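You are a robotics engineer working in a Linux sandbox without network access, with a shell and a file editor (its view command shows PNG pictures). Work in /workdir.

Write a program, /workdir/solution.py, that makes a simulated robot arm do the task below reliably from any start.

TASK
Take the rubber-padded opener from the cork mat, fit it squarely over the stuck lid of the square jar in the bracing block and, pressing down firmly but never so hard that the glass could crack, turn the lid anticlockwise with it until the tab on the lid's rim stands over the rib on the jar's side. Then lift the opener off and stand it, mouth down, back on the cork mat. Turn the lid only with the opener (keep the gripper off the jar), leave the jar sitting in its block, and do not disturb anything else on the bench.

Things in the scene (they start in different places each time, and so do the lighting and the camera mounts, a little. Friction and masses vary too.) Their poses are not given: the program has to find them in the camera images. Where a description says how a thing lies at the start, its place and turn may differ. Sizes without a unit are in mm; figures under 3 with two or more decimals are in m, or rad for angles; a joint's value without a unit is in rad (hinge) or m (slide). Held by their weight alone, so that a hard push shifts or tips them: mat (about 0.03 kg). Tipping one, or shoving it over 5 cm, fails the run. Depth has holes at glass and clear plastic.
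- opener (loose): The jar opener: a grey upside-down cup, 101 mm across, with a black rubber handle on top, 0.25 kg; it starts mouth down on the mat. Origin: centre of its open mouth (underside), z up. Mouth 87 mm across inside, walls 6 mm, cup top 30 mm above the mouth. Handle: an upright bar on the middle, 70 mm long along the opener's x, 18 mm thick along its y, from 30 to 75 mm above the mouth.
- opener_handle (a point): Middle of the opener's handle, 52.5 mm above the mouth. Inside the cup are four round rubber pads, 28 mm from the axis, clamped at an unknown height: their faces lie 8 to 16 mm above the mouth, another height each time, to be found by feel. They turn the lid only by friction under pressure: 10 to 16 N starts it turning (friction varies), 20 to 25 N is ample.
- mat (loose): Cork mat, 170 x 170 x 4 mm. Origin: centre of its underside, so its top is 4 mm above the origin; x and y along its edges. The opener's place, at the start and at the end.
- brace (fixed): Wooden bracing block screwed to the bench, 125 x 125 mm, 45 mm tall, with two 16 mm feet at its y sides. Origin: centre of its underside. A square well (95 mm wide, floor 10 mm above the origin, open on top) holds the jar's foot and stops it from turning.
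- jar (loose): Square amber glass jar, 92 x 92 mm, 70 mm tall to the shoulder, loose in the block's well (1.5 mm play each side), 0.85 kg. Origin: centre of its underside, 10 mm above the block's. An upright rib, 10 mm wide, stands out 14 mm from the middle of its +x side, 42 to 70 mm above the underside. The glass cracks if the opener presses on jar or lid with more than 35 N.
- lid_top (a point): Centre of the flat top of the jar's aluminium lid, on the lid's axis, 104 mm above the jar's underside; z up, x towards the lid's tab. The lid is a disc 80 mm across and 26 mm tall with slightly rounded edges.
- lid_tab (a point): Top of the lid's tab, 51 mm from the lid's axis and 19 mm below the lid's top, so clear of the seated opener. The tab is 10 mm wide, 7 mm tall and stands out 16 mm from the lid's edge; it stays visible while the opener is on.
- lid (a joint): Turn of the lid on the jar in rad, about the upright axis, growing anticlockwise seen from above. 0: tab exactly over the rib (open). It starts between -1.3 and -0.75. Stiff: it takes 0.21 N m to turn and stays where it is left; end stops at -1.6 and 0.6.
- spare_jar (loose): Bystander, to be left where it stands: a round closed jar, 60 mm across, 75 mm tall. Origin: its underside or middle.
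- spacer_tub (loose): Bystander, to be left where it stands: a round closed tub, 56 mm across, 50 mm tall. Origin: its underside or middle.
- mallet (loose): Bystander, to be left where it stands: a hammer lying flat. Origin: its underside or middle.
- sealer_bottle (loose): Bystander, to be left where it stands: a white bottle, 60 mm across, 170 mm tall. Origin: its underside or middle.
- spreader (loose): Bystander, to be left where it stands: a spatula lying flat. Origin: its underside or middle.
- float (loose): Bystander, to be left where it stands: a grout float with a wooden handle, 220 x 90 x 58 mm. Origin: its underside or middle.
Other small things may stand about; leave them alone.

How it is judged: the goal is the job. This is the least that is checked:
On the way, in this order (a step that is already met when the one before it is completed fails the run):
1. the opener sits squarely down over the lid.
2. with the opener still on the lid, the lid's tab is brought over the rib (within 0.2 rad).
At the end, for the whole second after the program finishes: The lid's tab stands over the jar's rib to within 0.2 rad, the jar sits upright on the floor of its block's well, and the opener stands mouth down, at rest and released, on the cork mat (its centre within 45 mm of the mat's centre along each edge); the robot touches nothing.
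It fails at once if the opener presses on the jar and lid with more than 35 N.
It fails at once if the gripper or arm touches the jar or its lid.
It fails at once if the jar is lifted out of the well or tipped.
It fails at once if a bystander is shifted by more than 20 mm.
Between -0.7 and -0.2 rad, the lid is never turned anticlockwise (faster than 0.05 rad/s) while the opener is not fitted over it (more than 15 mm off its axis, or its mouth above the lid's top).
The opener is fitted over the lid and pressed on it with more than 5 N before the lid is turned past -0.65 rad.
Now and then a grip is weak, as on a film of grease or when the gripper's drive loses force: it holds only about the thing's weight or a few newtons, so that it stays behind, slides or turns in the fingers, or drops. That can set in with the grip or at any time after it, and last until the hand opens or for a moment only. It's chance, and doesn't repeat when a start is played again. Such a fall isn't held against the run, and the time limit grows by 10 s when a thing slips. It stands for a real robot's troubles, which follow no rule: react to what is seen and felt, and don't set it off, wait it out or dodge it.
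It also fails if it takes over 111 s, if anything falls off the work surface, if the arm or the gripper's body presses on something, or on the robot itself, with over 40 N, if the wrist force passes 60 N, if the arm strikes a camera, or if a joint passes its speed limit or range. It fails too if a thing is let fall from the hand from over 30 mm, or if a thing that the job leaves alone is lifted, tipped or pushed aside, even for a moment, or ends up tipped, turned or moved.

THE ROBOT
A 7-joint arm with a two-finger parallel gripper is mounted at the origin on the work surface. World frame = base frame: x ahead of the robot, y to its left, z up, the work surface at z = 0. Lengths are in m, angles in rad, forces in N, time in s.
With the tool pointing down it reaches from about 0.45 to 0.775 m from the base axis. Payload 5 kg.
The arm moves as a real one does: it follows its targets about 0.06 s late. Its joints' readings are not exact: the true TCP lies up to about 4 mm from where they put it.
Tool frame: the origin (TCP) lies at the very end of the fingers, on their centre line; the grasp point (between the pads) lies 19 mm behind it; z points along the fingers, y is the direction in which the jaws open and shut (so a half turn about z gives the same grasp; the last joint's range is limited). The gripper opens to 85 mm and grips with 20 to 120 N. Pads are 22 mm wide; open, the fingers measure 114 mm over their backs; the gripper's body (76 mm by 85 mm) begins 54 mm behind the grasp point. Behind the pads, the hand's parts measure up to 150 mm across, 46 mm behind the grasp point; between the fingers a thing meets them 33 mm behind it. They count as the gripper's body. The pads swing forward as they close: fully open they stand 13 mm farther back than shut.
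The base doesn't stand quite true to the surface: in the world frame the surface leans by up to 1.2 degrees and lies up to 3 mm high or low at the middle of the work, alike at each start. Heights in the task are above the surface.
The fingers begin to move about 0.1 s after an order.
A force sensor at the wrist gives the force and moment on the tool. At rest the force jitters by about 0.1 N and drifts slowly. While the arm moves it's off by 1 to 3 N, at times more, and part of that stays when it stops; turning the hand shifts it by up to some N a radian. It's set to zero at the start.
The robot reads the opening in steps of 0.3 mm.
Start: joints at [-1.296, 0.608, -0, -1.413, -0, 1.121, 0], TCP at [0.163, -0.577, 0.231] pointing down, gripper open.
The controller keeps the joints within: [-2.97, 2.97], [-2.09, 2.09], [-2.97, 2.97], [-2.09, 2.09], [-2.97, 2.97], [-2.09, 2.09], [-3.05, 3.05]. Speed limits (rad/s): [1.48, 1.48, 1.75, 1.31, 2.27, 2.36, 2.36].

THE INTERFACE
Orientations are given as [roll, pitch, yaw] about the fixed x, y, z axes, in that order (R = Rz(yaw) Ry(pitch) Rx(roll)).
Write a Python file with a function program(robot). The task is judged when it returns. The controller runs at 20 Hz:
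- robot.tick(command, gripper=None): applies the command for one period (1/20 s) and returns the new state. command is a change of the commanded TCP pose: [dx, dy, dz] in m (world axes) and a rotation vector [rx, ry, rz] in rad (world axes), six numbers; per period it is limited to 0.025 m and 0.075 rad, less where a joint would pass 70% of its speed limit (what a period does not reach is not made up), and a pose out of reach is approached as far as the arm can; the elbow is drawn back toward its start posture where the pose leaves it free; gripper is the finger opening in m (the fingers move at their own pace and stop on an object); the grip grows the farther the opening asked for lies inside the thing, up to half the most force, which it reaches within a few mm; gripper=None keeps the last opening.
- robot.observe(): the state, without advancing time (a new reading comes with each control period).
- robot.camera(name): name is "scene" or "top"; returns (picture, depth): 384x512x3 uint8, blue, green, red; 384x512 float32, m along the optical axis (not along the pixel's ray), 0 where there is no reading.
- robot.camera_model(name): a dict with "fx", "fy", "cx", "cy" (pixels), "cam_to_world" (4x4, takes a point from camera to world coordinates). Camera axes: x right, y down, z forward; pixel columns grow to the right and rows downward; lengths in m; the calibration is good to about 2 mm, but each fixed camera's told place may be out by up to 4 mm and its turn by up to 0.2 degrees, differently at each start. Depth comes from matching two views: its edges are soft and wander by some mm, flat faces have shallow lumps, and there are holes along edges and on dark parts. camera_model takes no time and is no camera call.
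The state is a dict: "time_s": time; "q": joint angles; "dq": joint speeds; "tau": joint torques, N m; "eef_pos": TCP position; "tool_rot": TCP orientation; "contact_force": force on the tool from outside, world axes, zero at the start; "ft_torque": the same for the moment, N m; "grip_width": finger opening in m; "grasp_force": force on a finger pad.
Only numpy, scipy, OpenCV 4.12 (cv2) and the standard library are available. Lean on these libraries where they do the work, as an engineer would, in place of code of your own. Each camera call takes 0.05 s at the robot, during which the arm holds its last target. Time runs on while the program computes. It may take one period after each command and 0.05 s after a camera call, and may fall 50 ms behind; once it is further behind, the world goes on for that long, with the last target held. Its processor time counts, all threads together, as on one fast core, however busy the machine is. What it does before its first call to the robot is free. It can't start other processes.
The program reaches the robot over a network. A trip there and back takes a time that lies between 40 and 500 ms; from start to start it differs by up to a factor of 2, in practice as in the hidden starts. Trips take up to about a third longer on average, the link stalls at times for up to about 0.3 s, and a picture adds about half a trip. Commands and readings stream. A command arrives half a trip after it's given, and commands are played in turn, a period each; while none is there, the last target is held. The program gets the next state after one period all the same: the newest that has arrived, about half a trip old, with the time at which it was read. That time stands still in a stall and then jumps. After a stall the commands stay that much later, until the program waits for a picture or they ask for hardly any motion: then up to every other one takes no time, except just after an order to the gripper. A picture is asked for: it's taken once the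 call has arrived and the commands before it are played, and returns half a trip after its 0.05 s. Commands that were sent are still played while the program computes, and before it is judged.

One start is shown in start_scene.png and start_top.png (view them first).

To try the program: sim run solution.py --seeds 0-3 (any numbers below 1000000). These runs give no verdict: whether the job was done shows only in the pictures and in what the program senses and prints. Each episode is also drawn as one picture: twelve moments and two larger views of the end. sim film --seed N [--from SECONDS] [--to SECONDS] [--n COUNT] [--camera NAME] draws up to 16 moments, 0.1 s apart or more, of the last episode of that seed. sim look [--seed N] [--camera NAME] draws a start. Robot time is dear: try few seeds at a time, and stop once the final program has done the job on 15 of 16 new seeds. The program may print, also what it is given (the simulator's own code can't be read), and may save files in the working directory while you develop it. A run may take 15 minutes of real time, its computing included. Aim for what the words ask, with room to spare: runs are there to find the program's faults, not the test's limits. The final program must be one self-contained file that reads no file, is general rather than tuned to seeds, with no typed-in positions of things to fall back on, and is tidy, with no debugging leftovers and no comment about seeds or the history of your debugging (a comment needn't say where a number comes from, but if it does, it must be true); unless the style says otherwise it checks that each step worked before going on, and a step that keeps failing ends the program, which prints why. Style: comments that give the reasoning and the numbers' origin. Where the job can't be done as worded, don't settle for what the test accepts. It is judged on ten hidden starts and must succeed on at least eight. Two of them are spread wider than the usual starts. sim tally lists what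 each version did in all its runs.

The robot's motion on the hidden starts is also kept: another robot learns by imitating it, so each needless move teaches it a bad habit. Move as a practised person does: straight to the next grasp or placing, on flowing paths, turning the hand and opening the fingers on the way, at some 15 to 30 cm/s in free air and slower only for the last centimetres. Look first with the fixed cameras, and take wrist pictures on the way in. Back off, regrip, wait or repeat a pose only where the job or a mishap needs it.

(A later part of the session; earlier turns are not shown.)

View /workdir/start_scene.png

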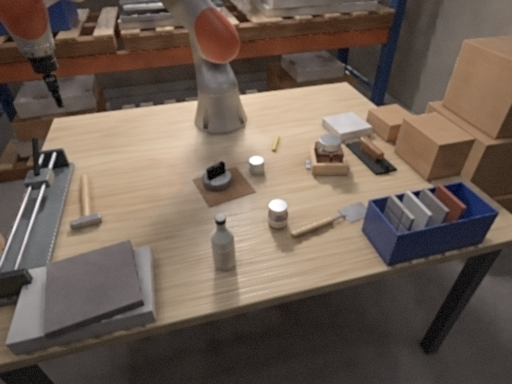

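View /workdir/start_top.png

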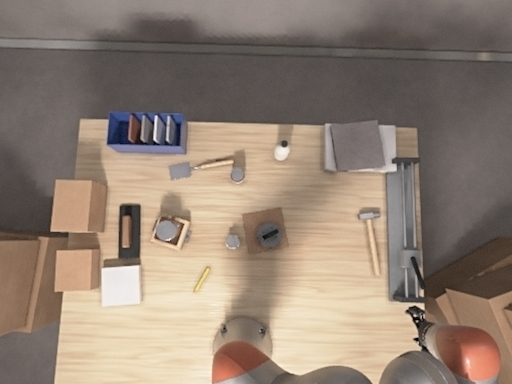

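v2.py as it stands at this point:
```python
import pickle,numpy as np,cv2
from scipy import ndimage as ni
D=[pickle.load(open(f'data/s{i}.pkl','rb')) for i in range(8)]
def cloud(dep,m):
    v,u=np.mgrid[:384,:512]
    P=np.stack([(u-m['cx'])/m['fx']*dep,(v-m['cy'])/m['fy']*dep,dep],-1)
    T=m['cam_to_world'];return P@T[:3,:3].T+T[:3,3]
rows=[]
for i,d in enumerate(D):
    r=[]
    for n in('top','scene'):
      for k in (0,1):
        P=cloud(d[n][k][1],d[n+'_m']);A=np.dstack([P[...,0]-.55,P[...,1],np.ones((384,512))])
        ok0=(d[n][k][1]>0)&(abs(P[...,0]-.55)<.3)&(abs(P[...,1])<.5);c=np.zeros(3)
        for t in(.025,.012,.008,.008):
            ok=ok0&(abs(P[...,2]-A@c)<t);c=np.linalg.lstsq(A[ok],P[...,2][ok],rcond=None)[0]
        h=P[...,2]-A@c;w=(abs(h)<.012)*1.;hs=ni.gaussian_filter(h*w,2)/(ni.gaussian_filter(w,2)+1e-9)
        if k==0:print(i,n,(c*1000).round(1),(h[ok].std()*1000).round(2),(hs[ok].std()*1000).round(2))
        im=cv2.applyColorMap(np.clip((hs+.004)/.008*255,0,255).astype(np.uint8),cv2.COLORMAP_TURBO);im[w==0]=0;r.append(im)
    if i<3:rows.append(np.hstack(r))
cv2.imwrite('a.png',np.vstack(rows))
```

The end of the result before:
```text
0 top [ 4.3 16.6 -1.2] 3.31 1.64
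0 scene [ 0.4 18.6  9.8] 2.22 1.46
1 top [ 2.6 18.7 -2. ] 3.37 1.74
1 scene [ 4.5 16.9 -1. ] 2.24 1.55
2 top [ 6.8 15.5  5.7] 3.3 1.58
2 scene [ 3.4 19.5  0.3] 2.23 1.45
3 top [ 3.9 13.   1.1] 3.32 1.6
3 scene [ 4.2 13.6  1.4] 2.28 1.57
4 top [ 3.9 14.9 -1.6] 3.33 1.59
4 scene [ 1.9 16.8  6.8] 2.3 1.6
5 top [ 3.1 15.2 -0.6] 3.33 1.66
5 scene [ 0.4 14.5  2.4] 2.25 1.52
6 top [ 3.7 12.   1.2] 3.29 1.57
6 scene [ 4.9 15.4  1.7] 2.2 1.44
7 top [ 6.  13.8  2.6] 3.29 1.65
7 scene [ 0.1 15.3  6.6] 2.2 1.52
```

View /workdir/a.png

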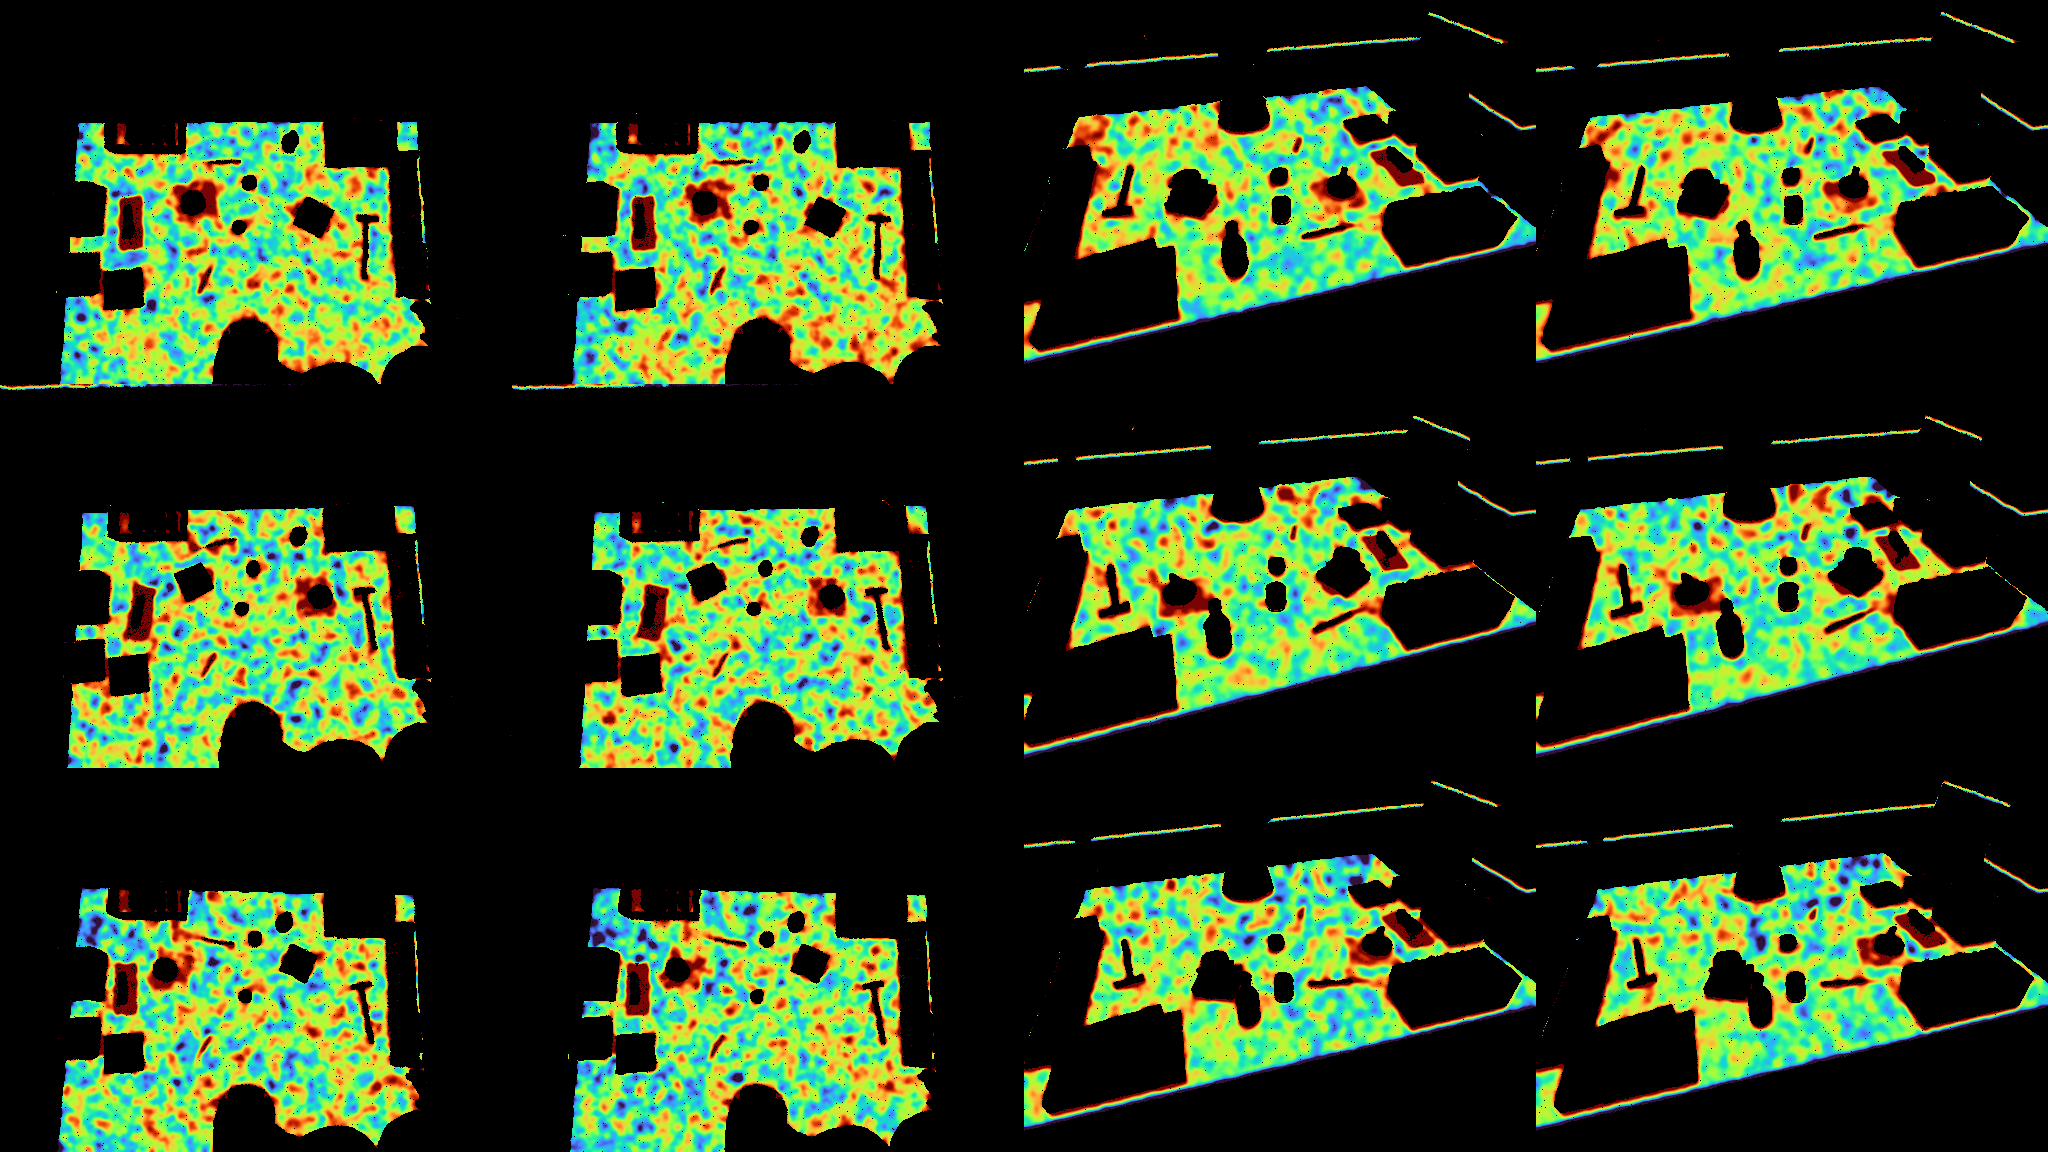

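```bash
cd /workdir; cat > per.py <<'E'
import cv2
import numpy as np
from scipy import ndimage, optimize
from scipy.spatial.transform import Rotation

# Sizes from the task description, in m. Heights are above the bench.
MAT_TOP = 0.004
MAT_SIDE = 0.170
CUP_RADIUS = 0.0505
CUP_HEIGHT = 0.030
HANDLE_TOP = 0.075          # above the mouth
HANDLE_LENGTH = 0.070
HANDLE_THICKNESS = 0.018
BLOCK_TOP = 0.045
BLOCK_HALF = 0.0625
WELL_HALF = 0.0475
LID_RADIUS = 0.040
LID_HEIGHT = 0.026
LID_TOP = 0.114             # well floor 10 mm + jar 104 mm
TAB_TOP = LID_TOP - 0.019
TAB_START = (-1.3, -0.75)   # rad from the rib
WORK_MIDDLE = np.array([0.6, 0.0, 0.0])   # middle of the arm's reach, straight ahead
UP = np.array([0.0, 0.0, 1.0])


class Failure(Exception):
    """A step that cannot be completed; the message says why."""


def wrap(angle, period=2 * np.pi):
    return (angle + period / 2) % period - period / 2


def heading(angle):
    """Level unit vector(s) at the given angle(s)."""
    return np.stack([np.cos(angle), np.sin(angle), np.zeros_like(angle)], -1)


def azimuth(vector):
    return np.arctan2(vector[..., 1], vector[..., 0])


def radius(vector):
    return np.hypot(vector[..., 0], vector[..., 1])


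def at_height(point, z):
    return np.array([point[0], point[1], z])


# ---------------------------------------------------------------- seeing

class Camera:
    """A fixed camera and its latest picture, in the bench frame (bench top: z = 0).

    Each camera is levelled on the bench as it sees it, which takes both the
    bench's lean and the height error of its mount out of all measured heights.
    """

    def __init__(self, robot, name):
        self.robot, self.name = robot, name
        model = robot.camera_model(name)
        self.focal = np.array([model["fx"], model["fy"]])
        self.centre = np.array([model["cx"], model["cy"]])
        pose = np.array(model["cam_to_world"])
        self.axes, self.origin = pose[:3, :3], pose[:3, 3]
        self.look()
        self.normal, self.level = self._fit_bench()
        lean = Rotation.align_vectors([self.normal], [UP])[0].as_matrix()
        self.axes = lean.T @ self.axes
        self.origin = lean.T @ (self.origin - WORK_MIDDLE - self.level * UP) + WORK_MIDDLE
        self._unproject()

    def look(self):
        picture, self.depth = self.robot.camera(self.name)
        self.picture = picture.astype(np.float32)
        self.valid = self.depth > 0
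        self._unproject()

    def _unproject(self):
        rows, cols = np.indices(self.depth.shape, dtype=np.float32)
        rays = np.dstack([(cols - self.centre[0]) / self.focal[0],
                          (rows - self.centre[1]) / self.focal[1], np.ones_like(rows)])
        self.points = cv2.transform(rays * self.depth[..., None], np.c_[self.axes, self.origin])

    def _fit_bench(self):
        """The bench's normal and its height at WORK_MIDDLE, in the world frame."""
        points = self.points[::2, ::2][self.valid[::2, ::2]] - WORK_MIDDLE
        points = points[radius(points) < 0.55]
        terms = np.c_[points[:, :2], np.ones(len(points))]
        plane = np.zeros(3)
        # The band starts wide enough for the lean and ends at twice the depth noise.
        for band in (0.025, 0.012, 0.007, 0.007):
            near = abs(points[:, 2] - terms @ plane) < band
            plane = np.linalg.lstsq(terms[near], points[near, 2], rcond=None)[0]
        normal = np.array([-plane[0], -plane[1], 1.0])
        return normal / np.linalg.norm(normal), plane[2]

    def project(self, points):
        local = (points - self.origin) @ self.axes
        return local[..., :2] / local[..., 2:] * self.focal + self.centre

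    def sample(self, image, pixels):
        """Interpolate an image at a 2-D array of (column, row) positions."""
        return cv2.remap(image, pixels.astype(np.float32), None, cv2.INTER_CUBIC)

    def blobs(self, low, high):
        """Points of each connected patch between two heights, in or near the arm's reach."""
        z, reach = self.points[..., 2], radius(self.points)
        mask = self.valid & (z > low) & (z < high) & (reach > 0.3) & (reach < 0.9)
        labels, _ = ndimage.label(mask)
        for index, box in enumerate(ndimage.find_objects(labels), 1):
            points = self.points[box][labels[box] == index]
            if len(points) >= 25:
                yield points

    def around(self, centre, reach):
        """Points near an upright axis: x and y from the axis, z above the bench."""
        col, row = self.project(centre).astype(int)
        box = np.s_[max(row - 50, 0):row + 50, max(col - 50, 0):col + 50]
        points = self.points[box][self.valid[box]] - at_height(centre, 0)
        return points[radius(points) < reach]

    def edge_strength(self, outline, places):
        """Mean colour step across an outline (points, tangents) put at each of the places.

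        The square root keeps a few glaring edges from outvoting the faint ones.
        """
        points, tangents = outline
        middle = points + places.mean(0)
        along = self.project(middle + 1e-3 * tangents) - self.project(middle)
        across = along[:, ::-1] * [1, -1] / np.linalg.norm(along, axis=1, keepdims=True)
        pixels = self.project(places[:, None] + points)
        step = (self.sample(self.picture, pixels + 0.7 * across)
                - self.sample(self.picture, pixels - 0.7 * across))
        return np.sqrt(np.linalg.norm(step, axis=-1) + 4.0).mean(1)


def cylinder_outline(camera, top, size, height):
    """Edges that a camera sees of an upright cylinder, relative to the middle of its top."""
    facing = azimuth(camera.origin - top)
    full = np.linspace(0, 2 * np.pi, 64, endpoint=False)
    near = facing + np.linspace(-np.pi / 2, np.pi / 2, 32)
    sides = [size * heading(side) - drop * UP
             for side in near[[0, -1]] for drop in np.linspace(0, height, 6)]
    points = np.vstack([size * heading(full), size * heading(near) - height * UP, sides])
    tangents = np.vstack([heading(full + np.pi / 2), heading(near + np.pi / 2), [UP] * len(sides)])
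    return points, tangents


def best_shift(score, span):
    """The shift within +-span (x, y, z) that scores best: a 2 mm grid, then a 0.4 mm one."""
    best = np.zeros(3)
    for half, step in ((np.array(span), 0.002), (np.minimum(span, 0.0016), 0.0004)):
        axes = [np.arange(-h, h + step / 2, step) for h in half]
        shifts = best + np.stack(np.meshgrid(*axes), -1).reshape(-1, 3)
        best = shifts[np.argmax(score(shifts))]
    return best


def fit_cylinder(camera, top, size, height, span):
    """Refine a cylinder's place on colour edges, which do not wander as depth edges do."""
    outline = cylinder_outline(camera, top, size, height)
    return top + best_shift(lambda s: camera.edge_strength(outline, top + s), (span, span, 0))


def share_at(points, inner, outer, z):
    """Share of the points in a ring that lie at height z (to 3 times the depth noise)."""
    ring = points[(radius(points) > inner) & (radius(points) < outer)]
    return np.mean(abs(ring[:, 2] - z) < 0.010) if len(ring) else 0.0


def footprint(points):
    """Middle, standard deviations (short, long) and long direction of a patch from above."""
    variances, axes = np.linalg.eigh(np.cov(points[:, :2].T))
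    return points.mean(0), np.sqrt(variances), np.arctan2(axes[1, 1], axes[0, 1])


def find_lid(top):
    """Middle of the lid's top: a disc of its size and height, ringed by the block."""
    found = []
    for points in top.blobs(LID_TOP - 0.012, LID_TOP + 0.012):
        middle, spread, _ = footprint(points)
        if np.all(abs(spread - LID_RADIUS / 2) < 0.004):    # a disc's deviation is r / 2
            rim = share_at(top.around(middle, 0.07), 0.052, 0.068, BLOCK_TOP)
            found.append((rim, at_height(middle, LID_TOP)))
    if not found:
        raise Failure("the jar's lid is not to be seen")
    return fit_cylinder(top, max(found, key=lambda f: f[0])[1], LID_RADIUS, LID_HEIGHT, 0.006)


def find_opener(top, mouth):
    """Middle of the mouth and handle direction of the opener standing at a given height."""
    found = []
    for points in top.blobs(mouth + 0.055, mouth + HANDLE_TOP + 0.015):
        middle, spread, direction = footprint(points)
        # A bar's deviation is its size / sqrt(12).
        if np.all(abs(spread - np.array([HANDLE_THICKNESS, HANDLE_LENGTH]) / 12 ** 0.5) < 0.005):
            cup = share_at(top.around(middle, 0.05), 0.020, 0.045, mouth + CUP_HEIGHT)
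            if cup > 0.4:   # the handle hides about a third of that ring
                found.append((cup, at_height(middle, mouth + CUP_HEIGHT), direction))
    if not found:
        return None
    _, cup_top, direction = max(found, key=lambda f: f[0])
    cup_top = fit_cylinder(top, cup_top, CUP_RADIUS, CUP_HEIGHT, 0.008)

    def handle_edges(angle):
        along, across = heading(angle), heading(angle + np.pi / 2)
        points = np.array([x * along + y * across for x in np.linspace(-0.03, 0.03, 16)
                           for y in (-HANDLE_THICKNESS / 2, HANDLE_THICKNESS / 2)])
        places = at_height(cup_top, mouth + HANDLE_TOP) + np.outer(np.arange(-2, 3) / 1000, across)
        return top.edge_strength((points, np.tile(along, (len(points), 1))), places).max()

    direction = max(direction + np.arange(-0.2, 0.2, 0.01), key=handle_edges)
    return at_height(cup_top, mouth), direction


def find_block_turn(top, lid):
    """Turn of the block, and so of the jar, up to a quarter turn."""
    points = top.around(lid, 0.1)
    rim = points[abs(points[:, 2] - BLOCK_TOP) < 0.010]

    def misfit(angle):
        out = np.maximum(abs(rim @ heading(angle)), abs(rim @ heading(angle + np.pi / 2)))
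        return np.minimum((out - (BLOCK_HALF + WELL_HALF) / 2) ** 2, 0.015 ** 2).sum()

    return min(np.arange(-np.pi / 4, np.pi / 4, 0.01), key=misfit)


def tab_angles(camera, lid):
    """Directions, from the lid's axis, of the depth points that can belong to the tab."""
    points = camera.around(lid, 0.062)
    return azimuth(points[(radius(points) > 0.046) & (abs(points[:, 2] - TAB_TOP + 0.004) < 0.010)])
E
cat > t.py <<'E'
from per import *
import pickle,time
class R:
    def __init__(s,d,k):s.d,s.k=d,k
    def camera_model(s,n):return s.d[n+'_m']
    def camera(s,n):return s.d[n][s.k]
def draw(c,p,pts,h=26,S=240):
    u,v=c.project(p).astype(int);f=S/(2*h)
    im=cv2.resize(c.picture[v-h:v+h,u-h:u+h],(S,S),interpolation=cv2.INTER_CUBIC).clip(0,255).astype(np.uint8)
    for q in c.project(pts): cv2.circle(im,tuple(((q-[u-h,v-h]+.5)*f-.5).round().astype(int)),0,(0,255,0),-1)
    return im
if __name__=='__main__':
  rows=[]
  np.set_printoptions(precision=2,suppress=True,linewidth=200)
  for i in range(8):
    d=pickle.load(open(f'data/s{i}.pkl','rb'))
    for k in (0,1):
        t0=time.process_time();r=R(d,k);top,sc=Camera(r,'top'),Camera(r,'scene')
        lid=find_lid(top);o,a=find_opener(top,MAT_TOP);o=o+CUP_HEIGHT*UP
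        l2=fit_cylinder(sc,lid,LID_RADIUS,LID_HEIGHT,.016);o2=fit_cylinder(sc,o,CUP_RADIUS,CUP_HEIGHT,.016)
        b=find_block_turn(top,lid)
        print(i,lid[:2]*1e3,(l2-lid)[:2]*1e3,o[:2]*1e3,(o2-o)[:2]*1e3,'h %.2f b %.2f t %.2f'%(a,b,time.process_time()-t0))
        print('    ',np.sort(tab_angles(top,lid)-b),np.sort(tab_angles(sc,l2)-b))
    rows.append(np.hstack([draw(c,p,np.vstack([p+cylinder_outline(c,p,R_,H)[0],p+dz*UP+np.outer(np.linspace(0,L,30),heading(np.array(an)))])) for c,p,R_,H,an,dz,L in((top,lid,.04,.026,b,-.034,.07),(sc,l2,.04,.026,b,-.034,.07),(top,o,.0505,.03,a,.045,.035),(sc,o2,.0505,.03,a,.045,.035))]))
  cv2.imwrite('a.png',np.hstack([np.vstack(rows[:4]),np.vstack(rows[4:])]))
E
python3 t.py
```

View /workdir/a.png

```text
0 [ 528.23 -268.21] [-3.2  0. ] [587.96 232.36] [-1.6 -4. ] h 2.60 b -0.50 t 0.09
     [-1.08 -1.01 -1.   -0.93 -0.93] [-1.77 -1.5  -1.29 -1.23 -1.11 -1.08 -0.98 -0.97 -0.87  2.84  2.87  3.12]
0 [ 528.36 -268.14] [-2.8  0. ] [588.63 232.85] [-2.  -4.8] h 2.61 b -0.50 t 0.06
     [-1.09 -1.07 -1.01 -1.   -0.93 -0.92] [-2.16 -1.95 -1.83 -1.39 -1.35 -1.33 -1.22 -1.18 -1.08 -1.05 -1.04 -1.03  3.1   3.45  3.52  3.57  3.62]
1 [611.92 243.74] [ 4.8 -9.2] [ 529.97 -300.42] [14.   7.2] h -2.51 b 0.45 t 0.07
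     [-1.26 -1.23 -1.21 -1.15 -1.15 -1.11 -1.04] [-3.07 -1.18 -1.14 -1.12 -1.08 -1.07 -1.05 -1.02 -1.01  1.48]
1 [611.19 242.7 ] [ 5.2 -8.4] [ 543.22 -289.05] [ 0.4 -4.4] h -2.69 b 0.44 t 0.05
     [-1.22 -1.19 -1.13 -1.11 -1.07 -1.04] [-1.19 -1.18 -1.13 -1.12 -1.07 -1.05 -1.04 -1.   -0.99  1.43  1.58  1.61]
2 [ 626.29 -211.52] [-7.2  2.4] [594.3  355.64] [-9.2 -3.6] h 2.20 b -0.42 t 0.08
     [-1.03 -0.96 -0.95 -0.87] [-2.56 -2.37 -2.05 -2.01 -1.25 -1.01 -0.99 -0.91 -0.9  -0.89 -0.87  2.55  2.62  2.9   2.9   3.13  3.19  3.24  3.49]
2 [ 626.31 -211.51] [-7.2  2.4] [592.34 354.7 ] [-6.8 -2.8] h 2.28 b -0.40 t 0.06
     [-1.03 -0.97 -0.89] [-1.21 -1.03 -1.03 -0.96 -0.92]
3 [546.31 255.  ] [ 2.4 -0.8] [ 571.9  -297.09] [2.  4.4] h -2.38 b 0.08 t 0.06
     [-1.08 -1.06 -1.05 -1.02 -1.01 -0.98 -0.97 -0.9 ] [-3.07 -1.08 -1.05 -1.02 -1.   -0.94 -0.9  -0.88  1.86  2.23  2.46  2.53  2.59  2.65  2.71  2.78  2.86  3.    3.  ]
3 [546.2  254.85] [ 2.  -0.8] [ 571.76 -294.67] [2.8 2. ] h -2.39 b 0.08 t 0.06
     [-1.11 -1.06 -1.   -0.98 -0.97 -0.92] [-1.08 -1.01 -1.01 -0.94 -0.93 -0.93 -0.89  1.76  2.41]
4 [ 556.98 -297.73] [4.8 2. ] [513.73 131.94] [14.  -7.2] h 2.20 b -0.43 t 0.06
     [-0.89 -0.88 -0.79] [-2.49 -2.36 -2.24 -2.1  -1.9  -1.54 -0.92 -0.86 -0.86 -0.81 -0.78 -0.76 -0.75 -0.74 -0.72  3.27]
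4 [ 557.15 -297.77] [4.8 2. ] [513.62 131.84] [13.2 -7.2] h 2.20 b -0.44 t 0.05
     [-0.89 -0.81 -0.78 -0.76] [-2.58 -2.53 -2.37 -2.08 -1.85 -0.94 -0.86 -0.86 -0.81 -0.69 -0.64  2.81  2.95  3.08  3.18  3.22]
5 [493.45 283.08] [ 0.8 -4.4] [ 535.05 -248.57] [ 0.4 -4.4] h 2.58 b -0.22 t 0.06
     [-1.17 -1.12 -1.1  -1.09 -1.07 -1.04 -1.01 -0.99 -0.99] [-2.5  -2.43 -1.21 -1.09 -1.06 -1.05 -1.03 -1.02 -1.   -0.99]
5 [493.6  283.23] [ 0.4 -4.4] [ 535.02 -249.43] [ 0.4 -3.6] h 2.59 b -0.24 t 0.05
     [-1.16 -1.11 -1.09 -1.06 -1.04 -1.03 -0.99 -0.98] [-1.1  -1.08 -1.05 -1.05 -1.03 -1.02 -0.99 -0.97 -0.96  2.63  3.17]
6 [ 433.1  -195.56] [3.2 4. ] [529.84 310.17] [6.4 4. ] h 2.94 b -0.14 t 0.05
     [-1.27 -1.19] [-2.46 -2.39 -2.09 -1.39]
6 [ 432.81 -195.61] [3.2 3.6] [529.76 310.19] [5.6 3.2] h 2.94 b -0.14 t 0.05
     [-1.27 -1.18] [-2.63 -2.21 -1.33 -1.26  2.41  2.53  2.75  2.97]
7 [530.21 337.56] [7.2 0.4] [ 461.65 -236.7 ] [2.8 7.2] h -3.06 b -0.28 t 0.06
     [-1.02 -0.99 -0.95 -0.93 -0.91 -0.87 -0.85 -0.82] [-2.63 -2.51 -0.99 -0.96 -0.95 -0.93 -0.89 -0.89 -0.88 -0.85 -0.83  1.96  1.98  2.13  2.28]
7 [530.12 337.5 ] [ 7.6 -0.4] [ 457.97 -228.47] [ 7.2 -1.2] h -3.05 b -0.28 t 0.05
     [-1.   -0.98 -0.92 -0.89 -0.85 -0.85 -0.82  1.74] [-2.81 -2.57 -0.98 -0.97 -0.96 -0.93 -0.89 -0.86 -0.85 -0.82  2.07  2.55  3.01]
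```

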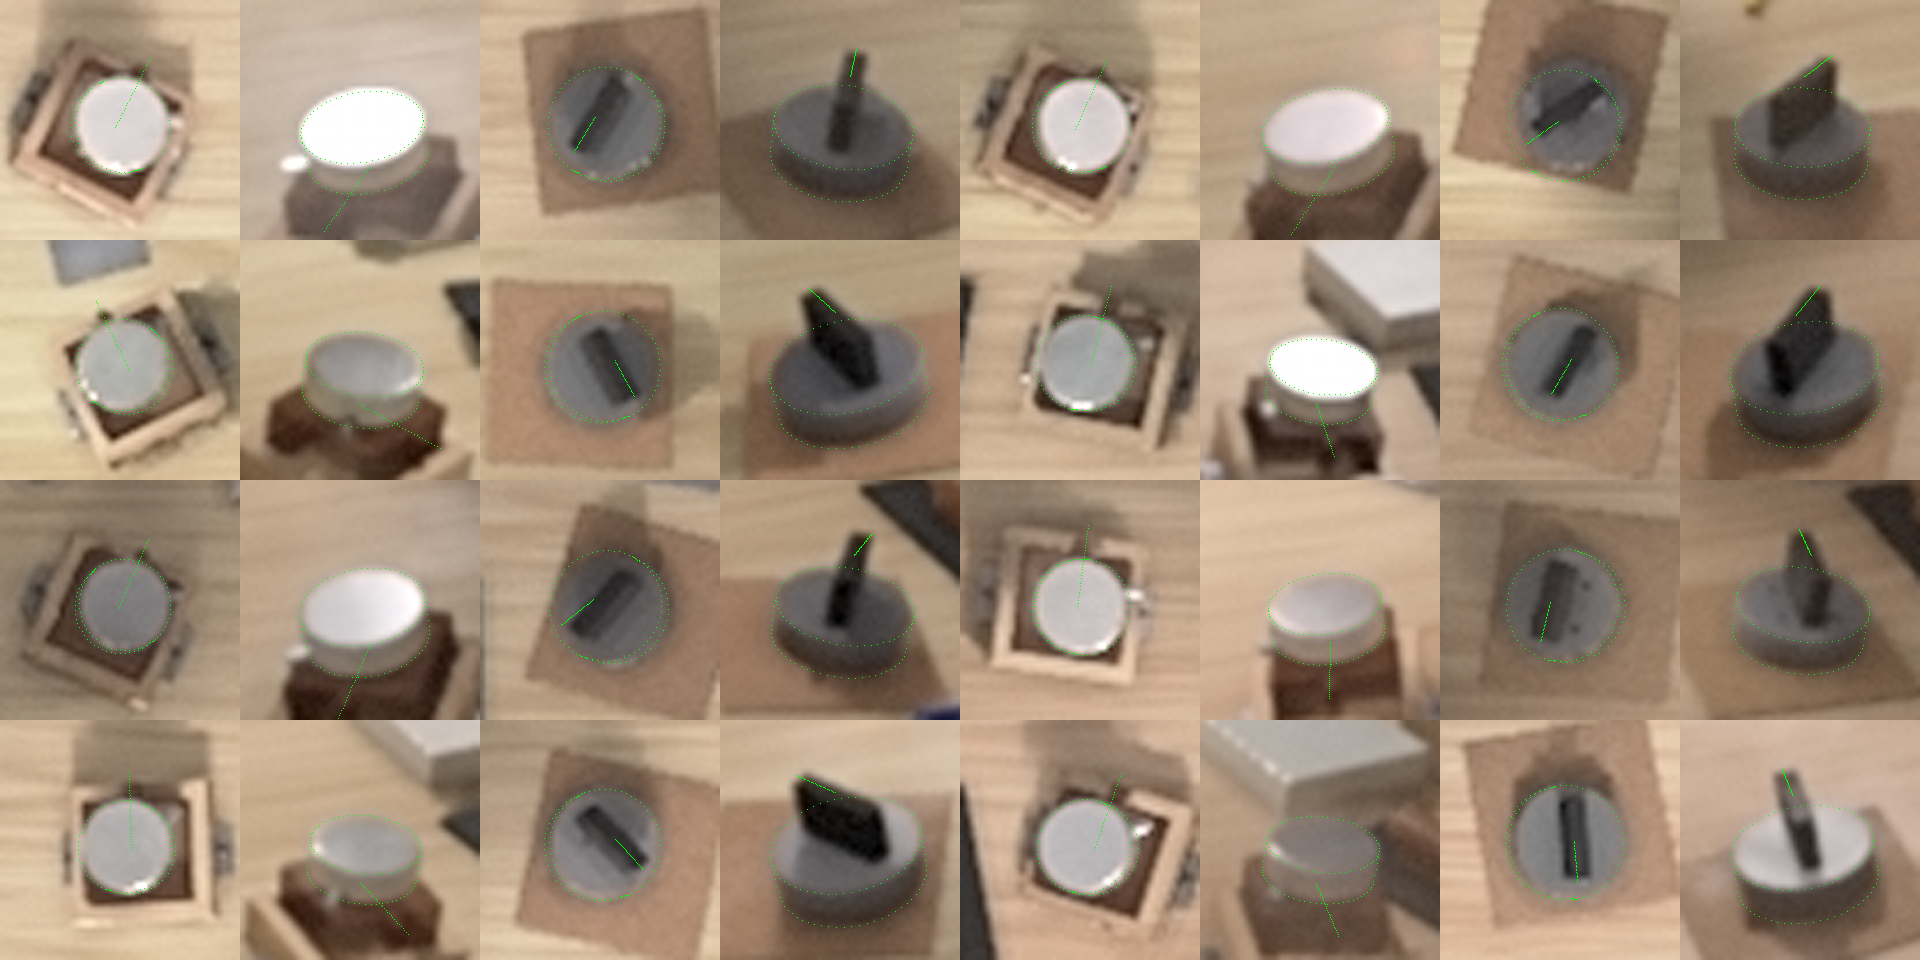

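```bash
cd /workdir; cat > t2.py <<'E'
from t import *
np.set_printoptions(precision=1,suppress=True,linewidth=200)
rows=[]
for i in range(8):
    d=pickle.load(open(f'data/s{i}.pkl','rb'));r=R(d,0);top,sc=Camera(r,'top'),Camera(r,'scene')
    o,a=find_opener(top,MAT_TOP);o=o+CUP_HEIGHT*UP
    for _ in range(2):
        p=top.around(o,.065);p=p[p[:,2]>.019];q=top.origin+(p+at_height(o,0)-top.origin)*((.034-top.origin[2])/(p[:,2]-top.origin[2]))[:,None];o=q.mean(0)
    row=[]
    for c in(top,sc):
        L=np.log(c.picture+8);keep=c.picture
        ch=L[...,2]-L[...,0]
        row.append(draw(c,o,o[None],20))
        c.picture=np.dstack([ch*400]*3);row.append(draw(c,o,o[None],20))
        c.picture=np.dstack([L.mean(2)*60,ch*200,ch*0])
        s=''
        for rad in(.045,.0465,.048,.0495,.051):
            f=fit_cylinder(c,o,rad,.03,.014);s+=' %s %.2f'%((f-o)[:2]*1e3,c.edge_strength(cylinder_outline(c,f,rad,.03),f[None])[0])
        print(i,c.name,s)
    rows.append(np.hstack(row))
cv2.imwrite('a.png',np.hstack([np.vstack(rows[:4]),np.vstack(rows[4:])]))
E
python3 t2.py
```

View /workdir/a.png

```text
0 top  [ 0.8 -3.6] 4.98 [ 1.2 -1.6] 5.14 [2. 0.] 5.32 [0.4 1.2] 5.44 [1.6 2. ] 5.45
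0 scene  [ 2.8 -4. ] 4.35 [ 0.8 -4. ] 4.42 [-1.2 -3.6] 4.48 [-1.2 -2.4] 4.46 [-3.2 -2.4] 4.36
1 top  [0.4 6. ] 5.05 [1.2 5.6] 5.21 [2.4 4.4] 5.30 [3.2 4. ] 5.33 [3.6 4.4] 5.25
1 scene  [10.8 -4. ] 4.96 [10.4 -2.8] 4.98 [ 8.8 -0.8] 4.94 [ 8.4 -0.4] 4.86 [ 6.  -1.6] 4.77
2 top  [5.6 0.4] 4.95 [5.2 1.6] 5.08 [4.  3.2] 5.15 [2.8 2.8] 5.17 [3.2 3.2] 5.10
2 scene  [0.4 1.6] 4.77 [0.  3.2] 4.74 [2.  4.8] 4.72 [0.  5.6] 4.65 [0.4 5.6] 4.50
3 top  [2.4 3.2] 5.00 [0.  3.6] 5.13 [0.8 0.4] 5.34 [-0.8  0. ] 5.48 [-1.2 -0.4] 5.50
3 scene  [8.4 4. ] 4.62 [4.4 3.6] 4.76 [4.  3.2] 4.85 [2.  2.4] 4.88 [1.6 2.8] 4.86
4 top  [-4.4  3.6] 4.97 [-1.2  1.2] 5.07 [1.6 0.8] 5.26 [2.  1.6] 5.38 [2.4 2. ] 5.41
4 scene  [11.6  1.6] 4.20 [8.4 0.8] 4.27 [8. 0.] 4.36 [7.6 0.8] 4.35 [5.6 2.4] 4.28
5 top  [6.  0.4] 4.88 [5.6 0. ] 5.11 [4.  1.2] 5.21 [3.6 1.2] 5.25 [2.4 1.6] 5.16
5 scene  [10.  -1.2] 4.85 [ 8.4 -0.4] 4.91 [ 8. -2.] 4.84 [ 6.4 -0.4] 4.73 [ 4.  -0.8] 4.62
6 top  [6.4 1.6] 4.66 [2. 2.] 4.80 [1.6 3.6] 5.04 [1.2 4. ] 5.13 [0.4 5.2] 5.13
6 scene  [8.8 4. ] 4.39 [7.6 3.2] 4.45 [6. 2.] 4.46 [4.4 3.6] 4.46 [4.  5.2] 4.39
7 top  [6.  3.6] 5.20 [4.  2.8] 5.39 [3.6 1.6] 5.51 [2.  1.2] 5.52 [0.8 0.4] 5.44
7 scene  [14.4  5.6] 4.56 [12.8  4.4] 4.66 [9.2 4.4] 4.79 [8.  4.8] 4.83 [6.4 4.8] 4.73
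```

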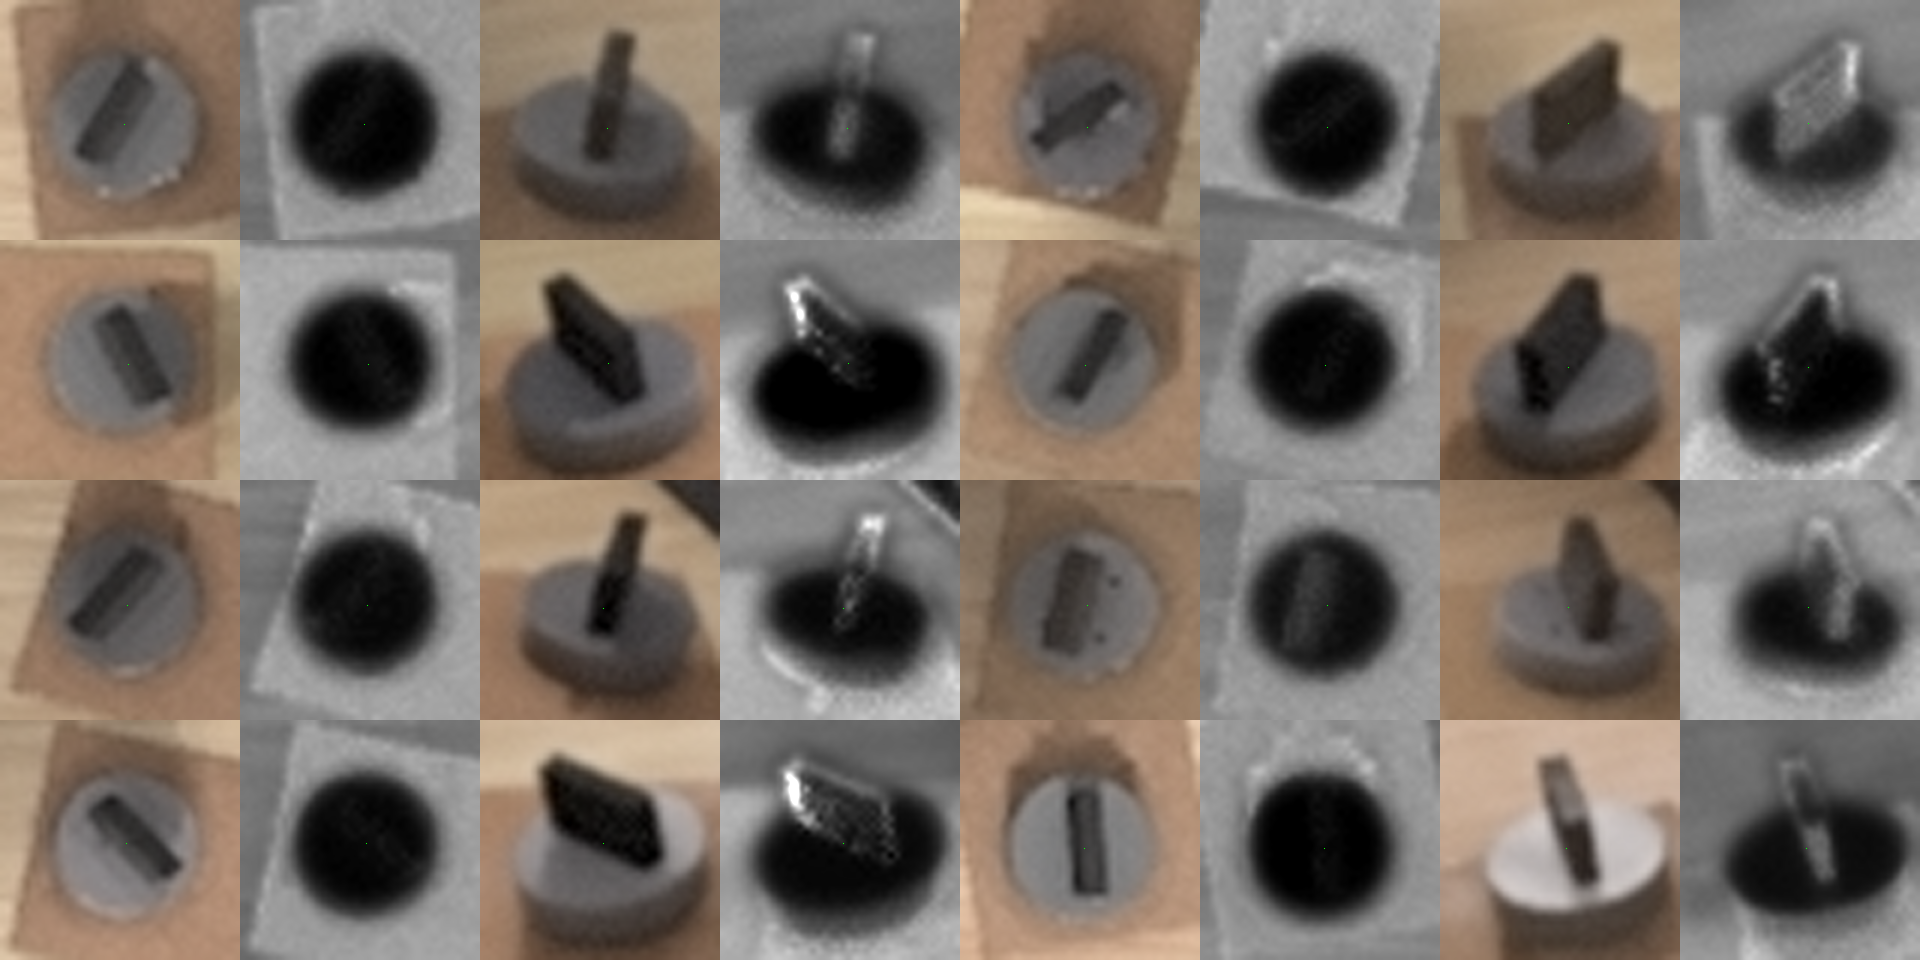

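```bash
cd /workdir; python3 - <<'E'
s=open('per.py').read()
s=s.replace('''        self.valid = self.depth > 0
''','''        self.valid = self.depth > 0
        # Colour ratios (red to blue, red to green) show the grey cup and the cork without shadows.
        logs = np.log(self.picture + 8.0)
        self.tint = 200.0 * (logs[..., 2:] - logs[..., :2])
''')
s=s.replace("def edge_strength(self, outline, places):","def edge_strength(self, image, outline, places):")
s=s.replace("self.sample(self.picture,","self.sample(image,")
s=s.replace("def fit_cylinder(camera, top,","def fit_cylinder(camera, image, top,")
s=s.replace("camera.edge_strength(outline","camera.edge_strength(image, outline")
s=s.replace("fit_cylinder(top, max","fit_cylinder(top, top.picture, max")
s=s.replace("fit_cylinder(top, cup_top","fit_cylinder(top, top.tint, cup_top")
s=s.replace("top.edge_strength((points","top.edge_strength(top.picture, (points")
s=s.replace("CUP_RADIUS = 0.0505","CUP_RADIUS = 0.0495         # mouth 87 mm + two 6 mm walls")
open('per.py','w').write(s)
E
cat > mot.py <<'E'


# ---------------------------------------------------------------- moving

PERIOD = 0.05


def ease(phase):
    """Smooth step from 0 to 1; its peak rate is 1.5 times its mean."""
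    phase = np.clip(phase, 0.0, 1.0)
    return phase * phase * (3 - 2 * phase)


class Arm:
    """The arm in the bench frame, with the tool always square to the bench."""

    def __init__(self, robot, cameras):
        self.robot = robot
        self.lean = Rotation.align_vectors([sum(c.normal for c in cameras)], [UP])[0]
        self.anchor = WORK_MIDDLE + np.mean([c.level for c in cameras]) * UP
        self._read(robot.observe())
        self.target, self.yaw = self.position.copy(), self.state["tool_rot"][2]
        self.attitude = Rotation.from_euler("xyz", self.state["tool_rot"])

    def _read(self, state):
        self.state = state
        to_bench = self.lean.inv().apply
        self.position = to_bench(state["eef_pos"] - self.anchor) + WORK_MIDDLE
        self.wrench = np.r_[to_bench(state["contact_force"]), to_bench(state["ft_torque"])]

    def step(self, target=None, yaw=None, opening=None):
        """One control period towards a TCP target and yaw."""
        target = self.target if target is None else target
        self.yaw = self.yaw if yaw is None else yaw
        attitude = self.lean * Rotation.from_euler("xyz", [np.pi, 0.0, self.yaw])
        command = np.r_[self.lean.apply(target - self.target),
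                        (attitude * self.attitude.inv()).as_rotvec()]
        self.target, self.attitude = target, attitude
        self._read(self.robot.tick(command, opening))

    def arc(self, goal, yaw, cruise):
        """Poses of one flowing move: up to the cruising height, round the base, and down."""
        start, start_yaw = self.target, self.yaw
        cruise = max(cruise, start[2], goal[2])
        swing, stretch = azimuth(goal) - azimuth(start), radius(goal) - radius(start)
        length = np.hypot(swing * (radius(start) + stretch / 2), stretch)
        rise, across, fall = (duration(d) for d in (cruise - start[2], length, cruise - goal[2]))
        across = max(across, abs(yaw - start_yaw - swing) / 0.8, abs(yaw - start_yaw) / 0.8)
        across_from = 0.45 * rise
        fall_from = max(across_from + across - 0.6 * fall, rise)
        end = max(fall_from + fall, across_from + across)
        for t in np.arange(PERIOD, end + PERIOD, PERIOD):
            part = ease((t - across_from) / across)
            z = (start[2] + (cruise - start[2]) * ease(t / rise)
                 + (goal[2] - cruise) * ease((t - fall_from) / fall))
            place = (radius(start) + part * stretch) * heading(azimuth(start) + part * swing)
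            yield at_height(place, z), start_yaw + part * (yaw - start_yaw)


def duration(distance):
    return max(1.5 * distance / 0.32, np.sqrt(6 * distance / 0.9), PERIOD)
E
cat > ex.py <<'E'

import pickle
def program(robot):
    top,sc=Camera(robot,'top'),Camera(robot,'scene')
    lid=find_lid(top);o,a=find_opener(top,MAT_TOP)
    l2=fit_cylinder(sc,sc.picture,lid,LID_RADIUS,LID_HEIGHT,.016)
    arm=Arm(robot,[top,sc]);log=[];pics={}
    def snap(n):
        top.look();sc.look();arm._read(robot.observe())
        pics[n]=([{k:v for k,v in c.__dict__.items() if k not in('robot',)} for c in(top,sc)],arm.position,arm.yaw)
    def st(tag,*a,**k):
        arm.step(*a,**k);s=arm.state;log.append((tag,s['time_s'],*arm.target,arm.yaw,*arm.position,s['tool_rot'][2],*arm.wrench,s['grip_width'],s['grasp_force']))
    def hold(tag,n):
        for _ in range(n):st(tag)
    b=(l2-lid)/2
    yaw=azimuth(o)+wrap(a-azimuth(o),np.pi)
    try:
        for p,y in arm.arc(o+b+.038*UP,yaw,.2):st('go',p,y,.06)
        for _ in range(20):st('close',opening=0.)
        y2=azimuth(lid)+np.clip(yaw-azimuth(o),-1.6,.6)
        for p,y in arm.arc(lid+b+.05*UP,y2,.19):st('carry',p,y)
        hold('h',4);snap('hover')
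        c=fit_cylinder(sc,sc.picture,l2+.042*UP,CUP_RADIUS,.03,.012);print(b,c-l2)
        for p,y in arm.arc(arm.target-at_height(c-l2,0),y2,0):st('adj',p,y)
        hold('h',6);f0=arm.wrench.copy()
        while arm.wrench[2]-f0[2]<2 and arm.target[2]>.125:st('down',arm.target-.0002*UP)
        hold('h',8);zc=arm.target[2]
        for _ in range(10):st('up',arm.target+.0003*UP)
        c0=arm.target.copy()
        for ax in(0,1):
            e=[]
            for sg in(1,-1):
                hold('h',6);f1=arm.wrench.copy()
                while -sg*(arm.wrench[ax]-f1[ax])<2.5 and abs(arm.target[ax]-c0[ax])<.009:st('probe',arm.target+sg*.0002*np.eye(3)[ax])
                e.append(arm.position[ax]-c0[ax])
                for p,y in arm.arc(c0,y2,0):st('back',p,y)
            print('probe',ax,e);c0=c0+np.eye(3)[ax]*np.mean(e)
            for p,y in arm.arc(c0,y2,0):st('back',p,y)
        while arm.wrench[2]-f0[2]<16 and arm.target[2]>.12:st('press',arm.target-.0001*UP)
        hold('h',10);snap('seated')
        for i in range(40):st('turn',arm.target+UP*np.clip((arm.wrench[2]-f0[2]-22)*4e-6,-1e-4,1e-4),y2+1.0*ease((i+1)/40))
        hold('h',8);snap('turned')
        for p,y in arm.arc(o+b+.041*UP,arm.yaw,.19):st('ret',p,y)
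        while arm.wrench[2]-f0[2]<4 and arm.target[2]>.03:st('down',arm.target-.0002*UP)
        for _ in range(15):st('open',opening=.05)
        for p,y in arm.arc(arm.target+.08*UP,arm.yaw,0):st('up',p,y)
        snap('end')
    finally:
        pickle.dump((log,pics,lid,l2),open('/workdir/data/ex.pkl','wb'))
E
cat per.py mot.py ex.py > exp.py; sim run exp.py --seeds 0; python3 -c "
import pickle,numpy as np
log=pickle.load(open('data/ex.pkl','rb'))[0]
for i,l in enumerate(log):
    if i%(6 if l[0] in('go','probe','back','ret','carry') else 2)==0:
        a=np.array(l[1:]);print(l[0],'%.2f'%a[0],'z %.1f'%(a[3]*1e3),'e %.1f %.1f %.1f'%tuple((a[5:8]-a[1:4])*1e3),'y %.2f %.2f'%(a[4],a[8]),'F %.1f %.1f %.1f'%tuple(a[9:12]),'T %.2f %.2f %.2f'%tuple(a[12:15]),'g %.1f %.0f'%(a[15]*1e3,a[16]))
"
```

```text
seed 0: stopped at 43.75 s: the program stopped with an error, or used up its computing time (43.75 s)
  peaks (forces smoothed over 0.04 s; joint_speed as a share of its limit): {'wrist_N': 24.73, 'joint_speed': 0.36}
  printed:
    Traceback (most recent call last):
      File "/workdir/exp.py", line 346, in program
        pickle.dump((log,pics,lid,l2),open('/workdir/data/ex.pkl','wb'))
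        ~~~~~~~~~~~^^^^^^^^^^^^^^^^^^^^^^^^^^^^^^^^^^^^^^^^^^^^^^^^^^^^^
    OSError: [Errno 27] File too large
    [-0.0014  0.      0.    ] [ 0.002  -0.0008  0.042 ]
    probe 0 [np.float64(0.008364148656736625), np.float64(-0.00846771822488468)]
    probe 1 [np.float64(0.0084652057893439), np.float64(-0.008394864754493414)]
seed 0 drawn, picture: /workdir/pics/film_9_0.png
1 run
Traceback (most recent call last):
  File "<string>", line 3, in <module>
    log=pickle.load(open('data/ex.pkl','rb'))[0]
        ~~~~~~~~~~~^^^^^^^^^^^^^^^^^^^^^^^^^^
_pickle.UnpicklingError: pickle data was truncated
```

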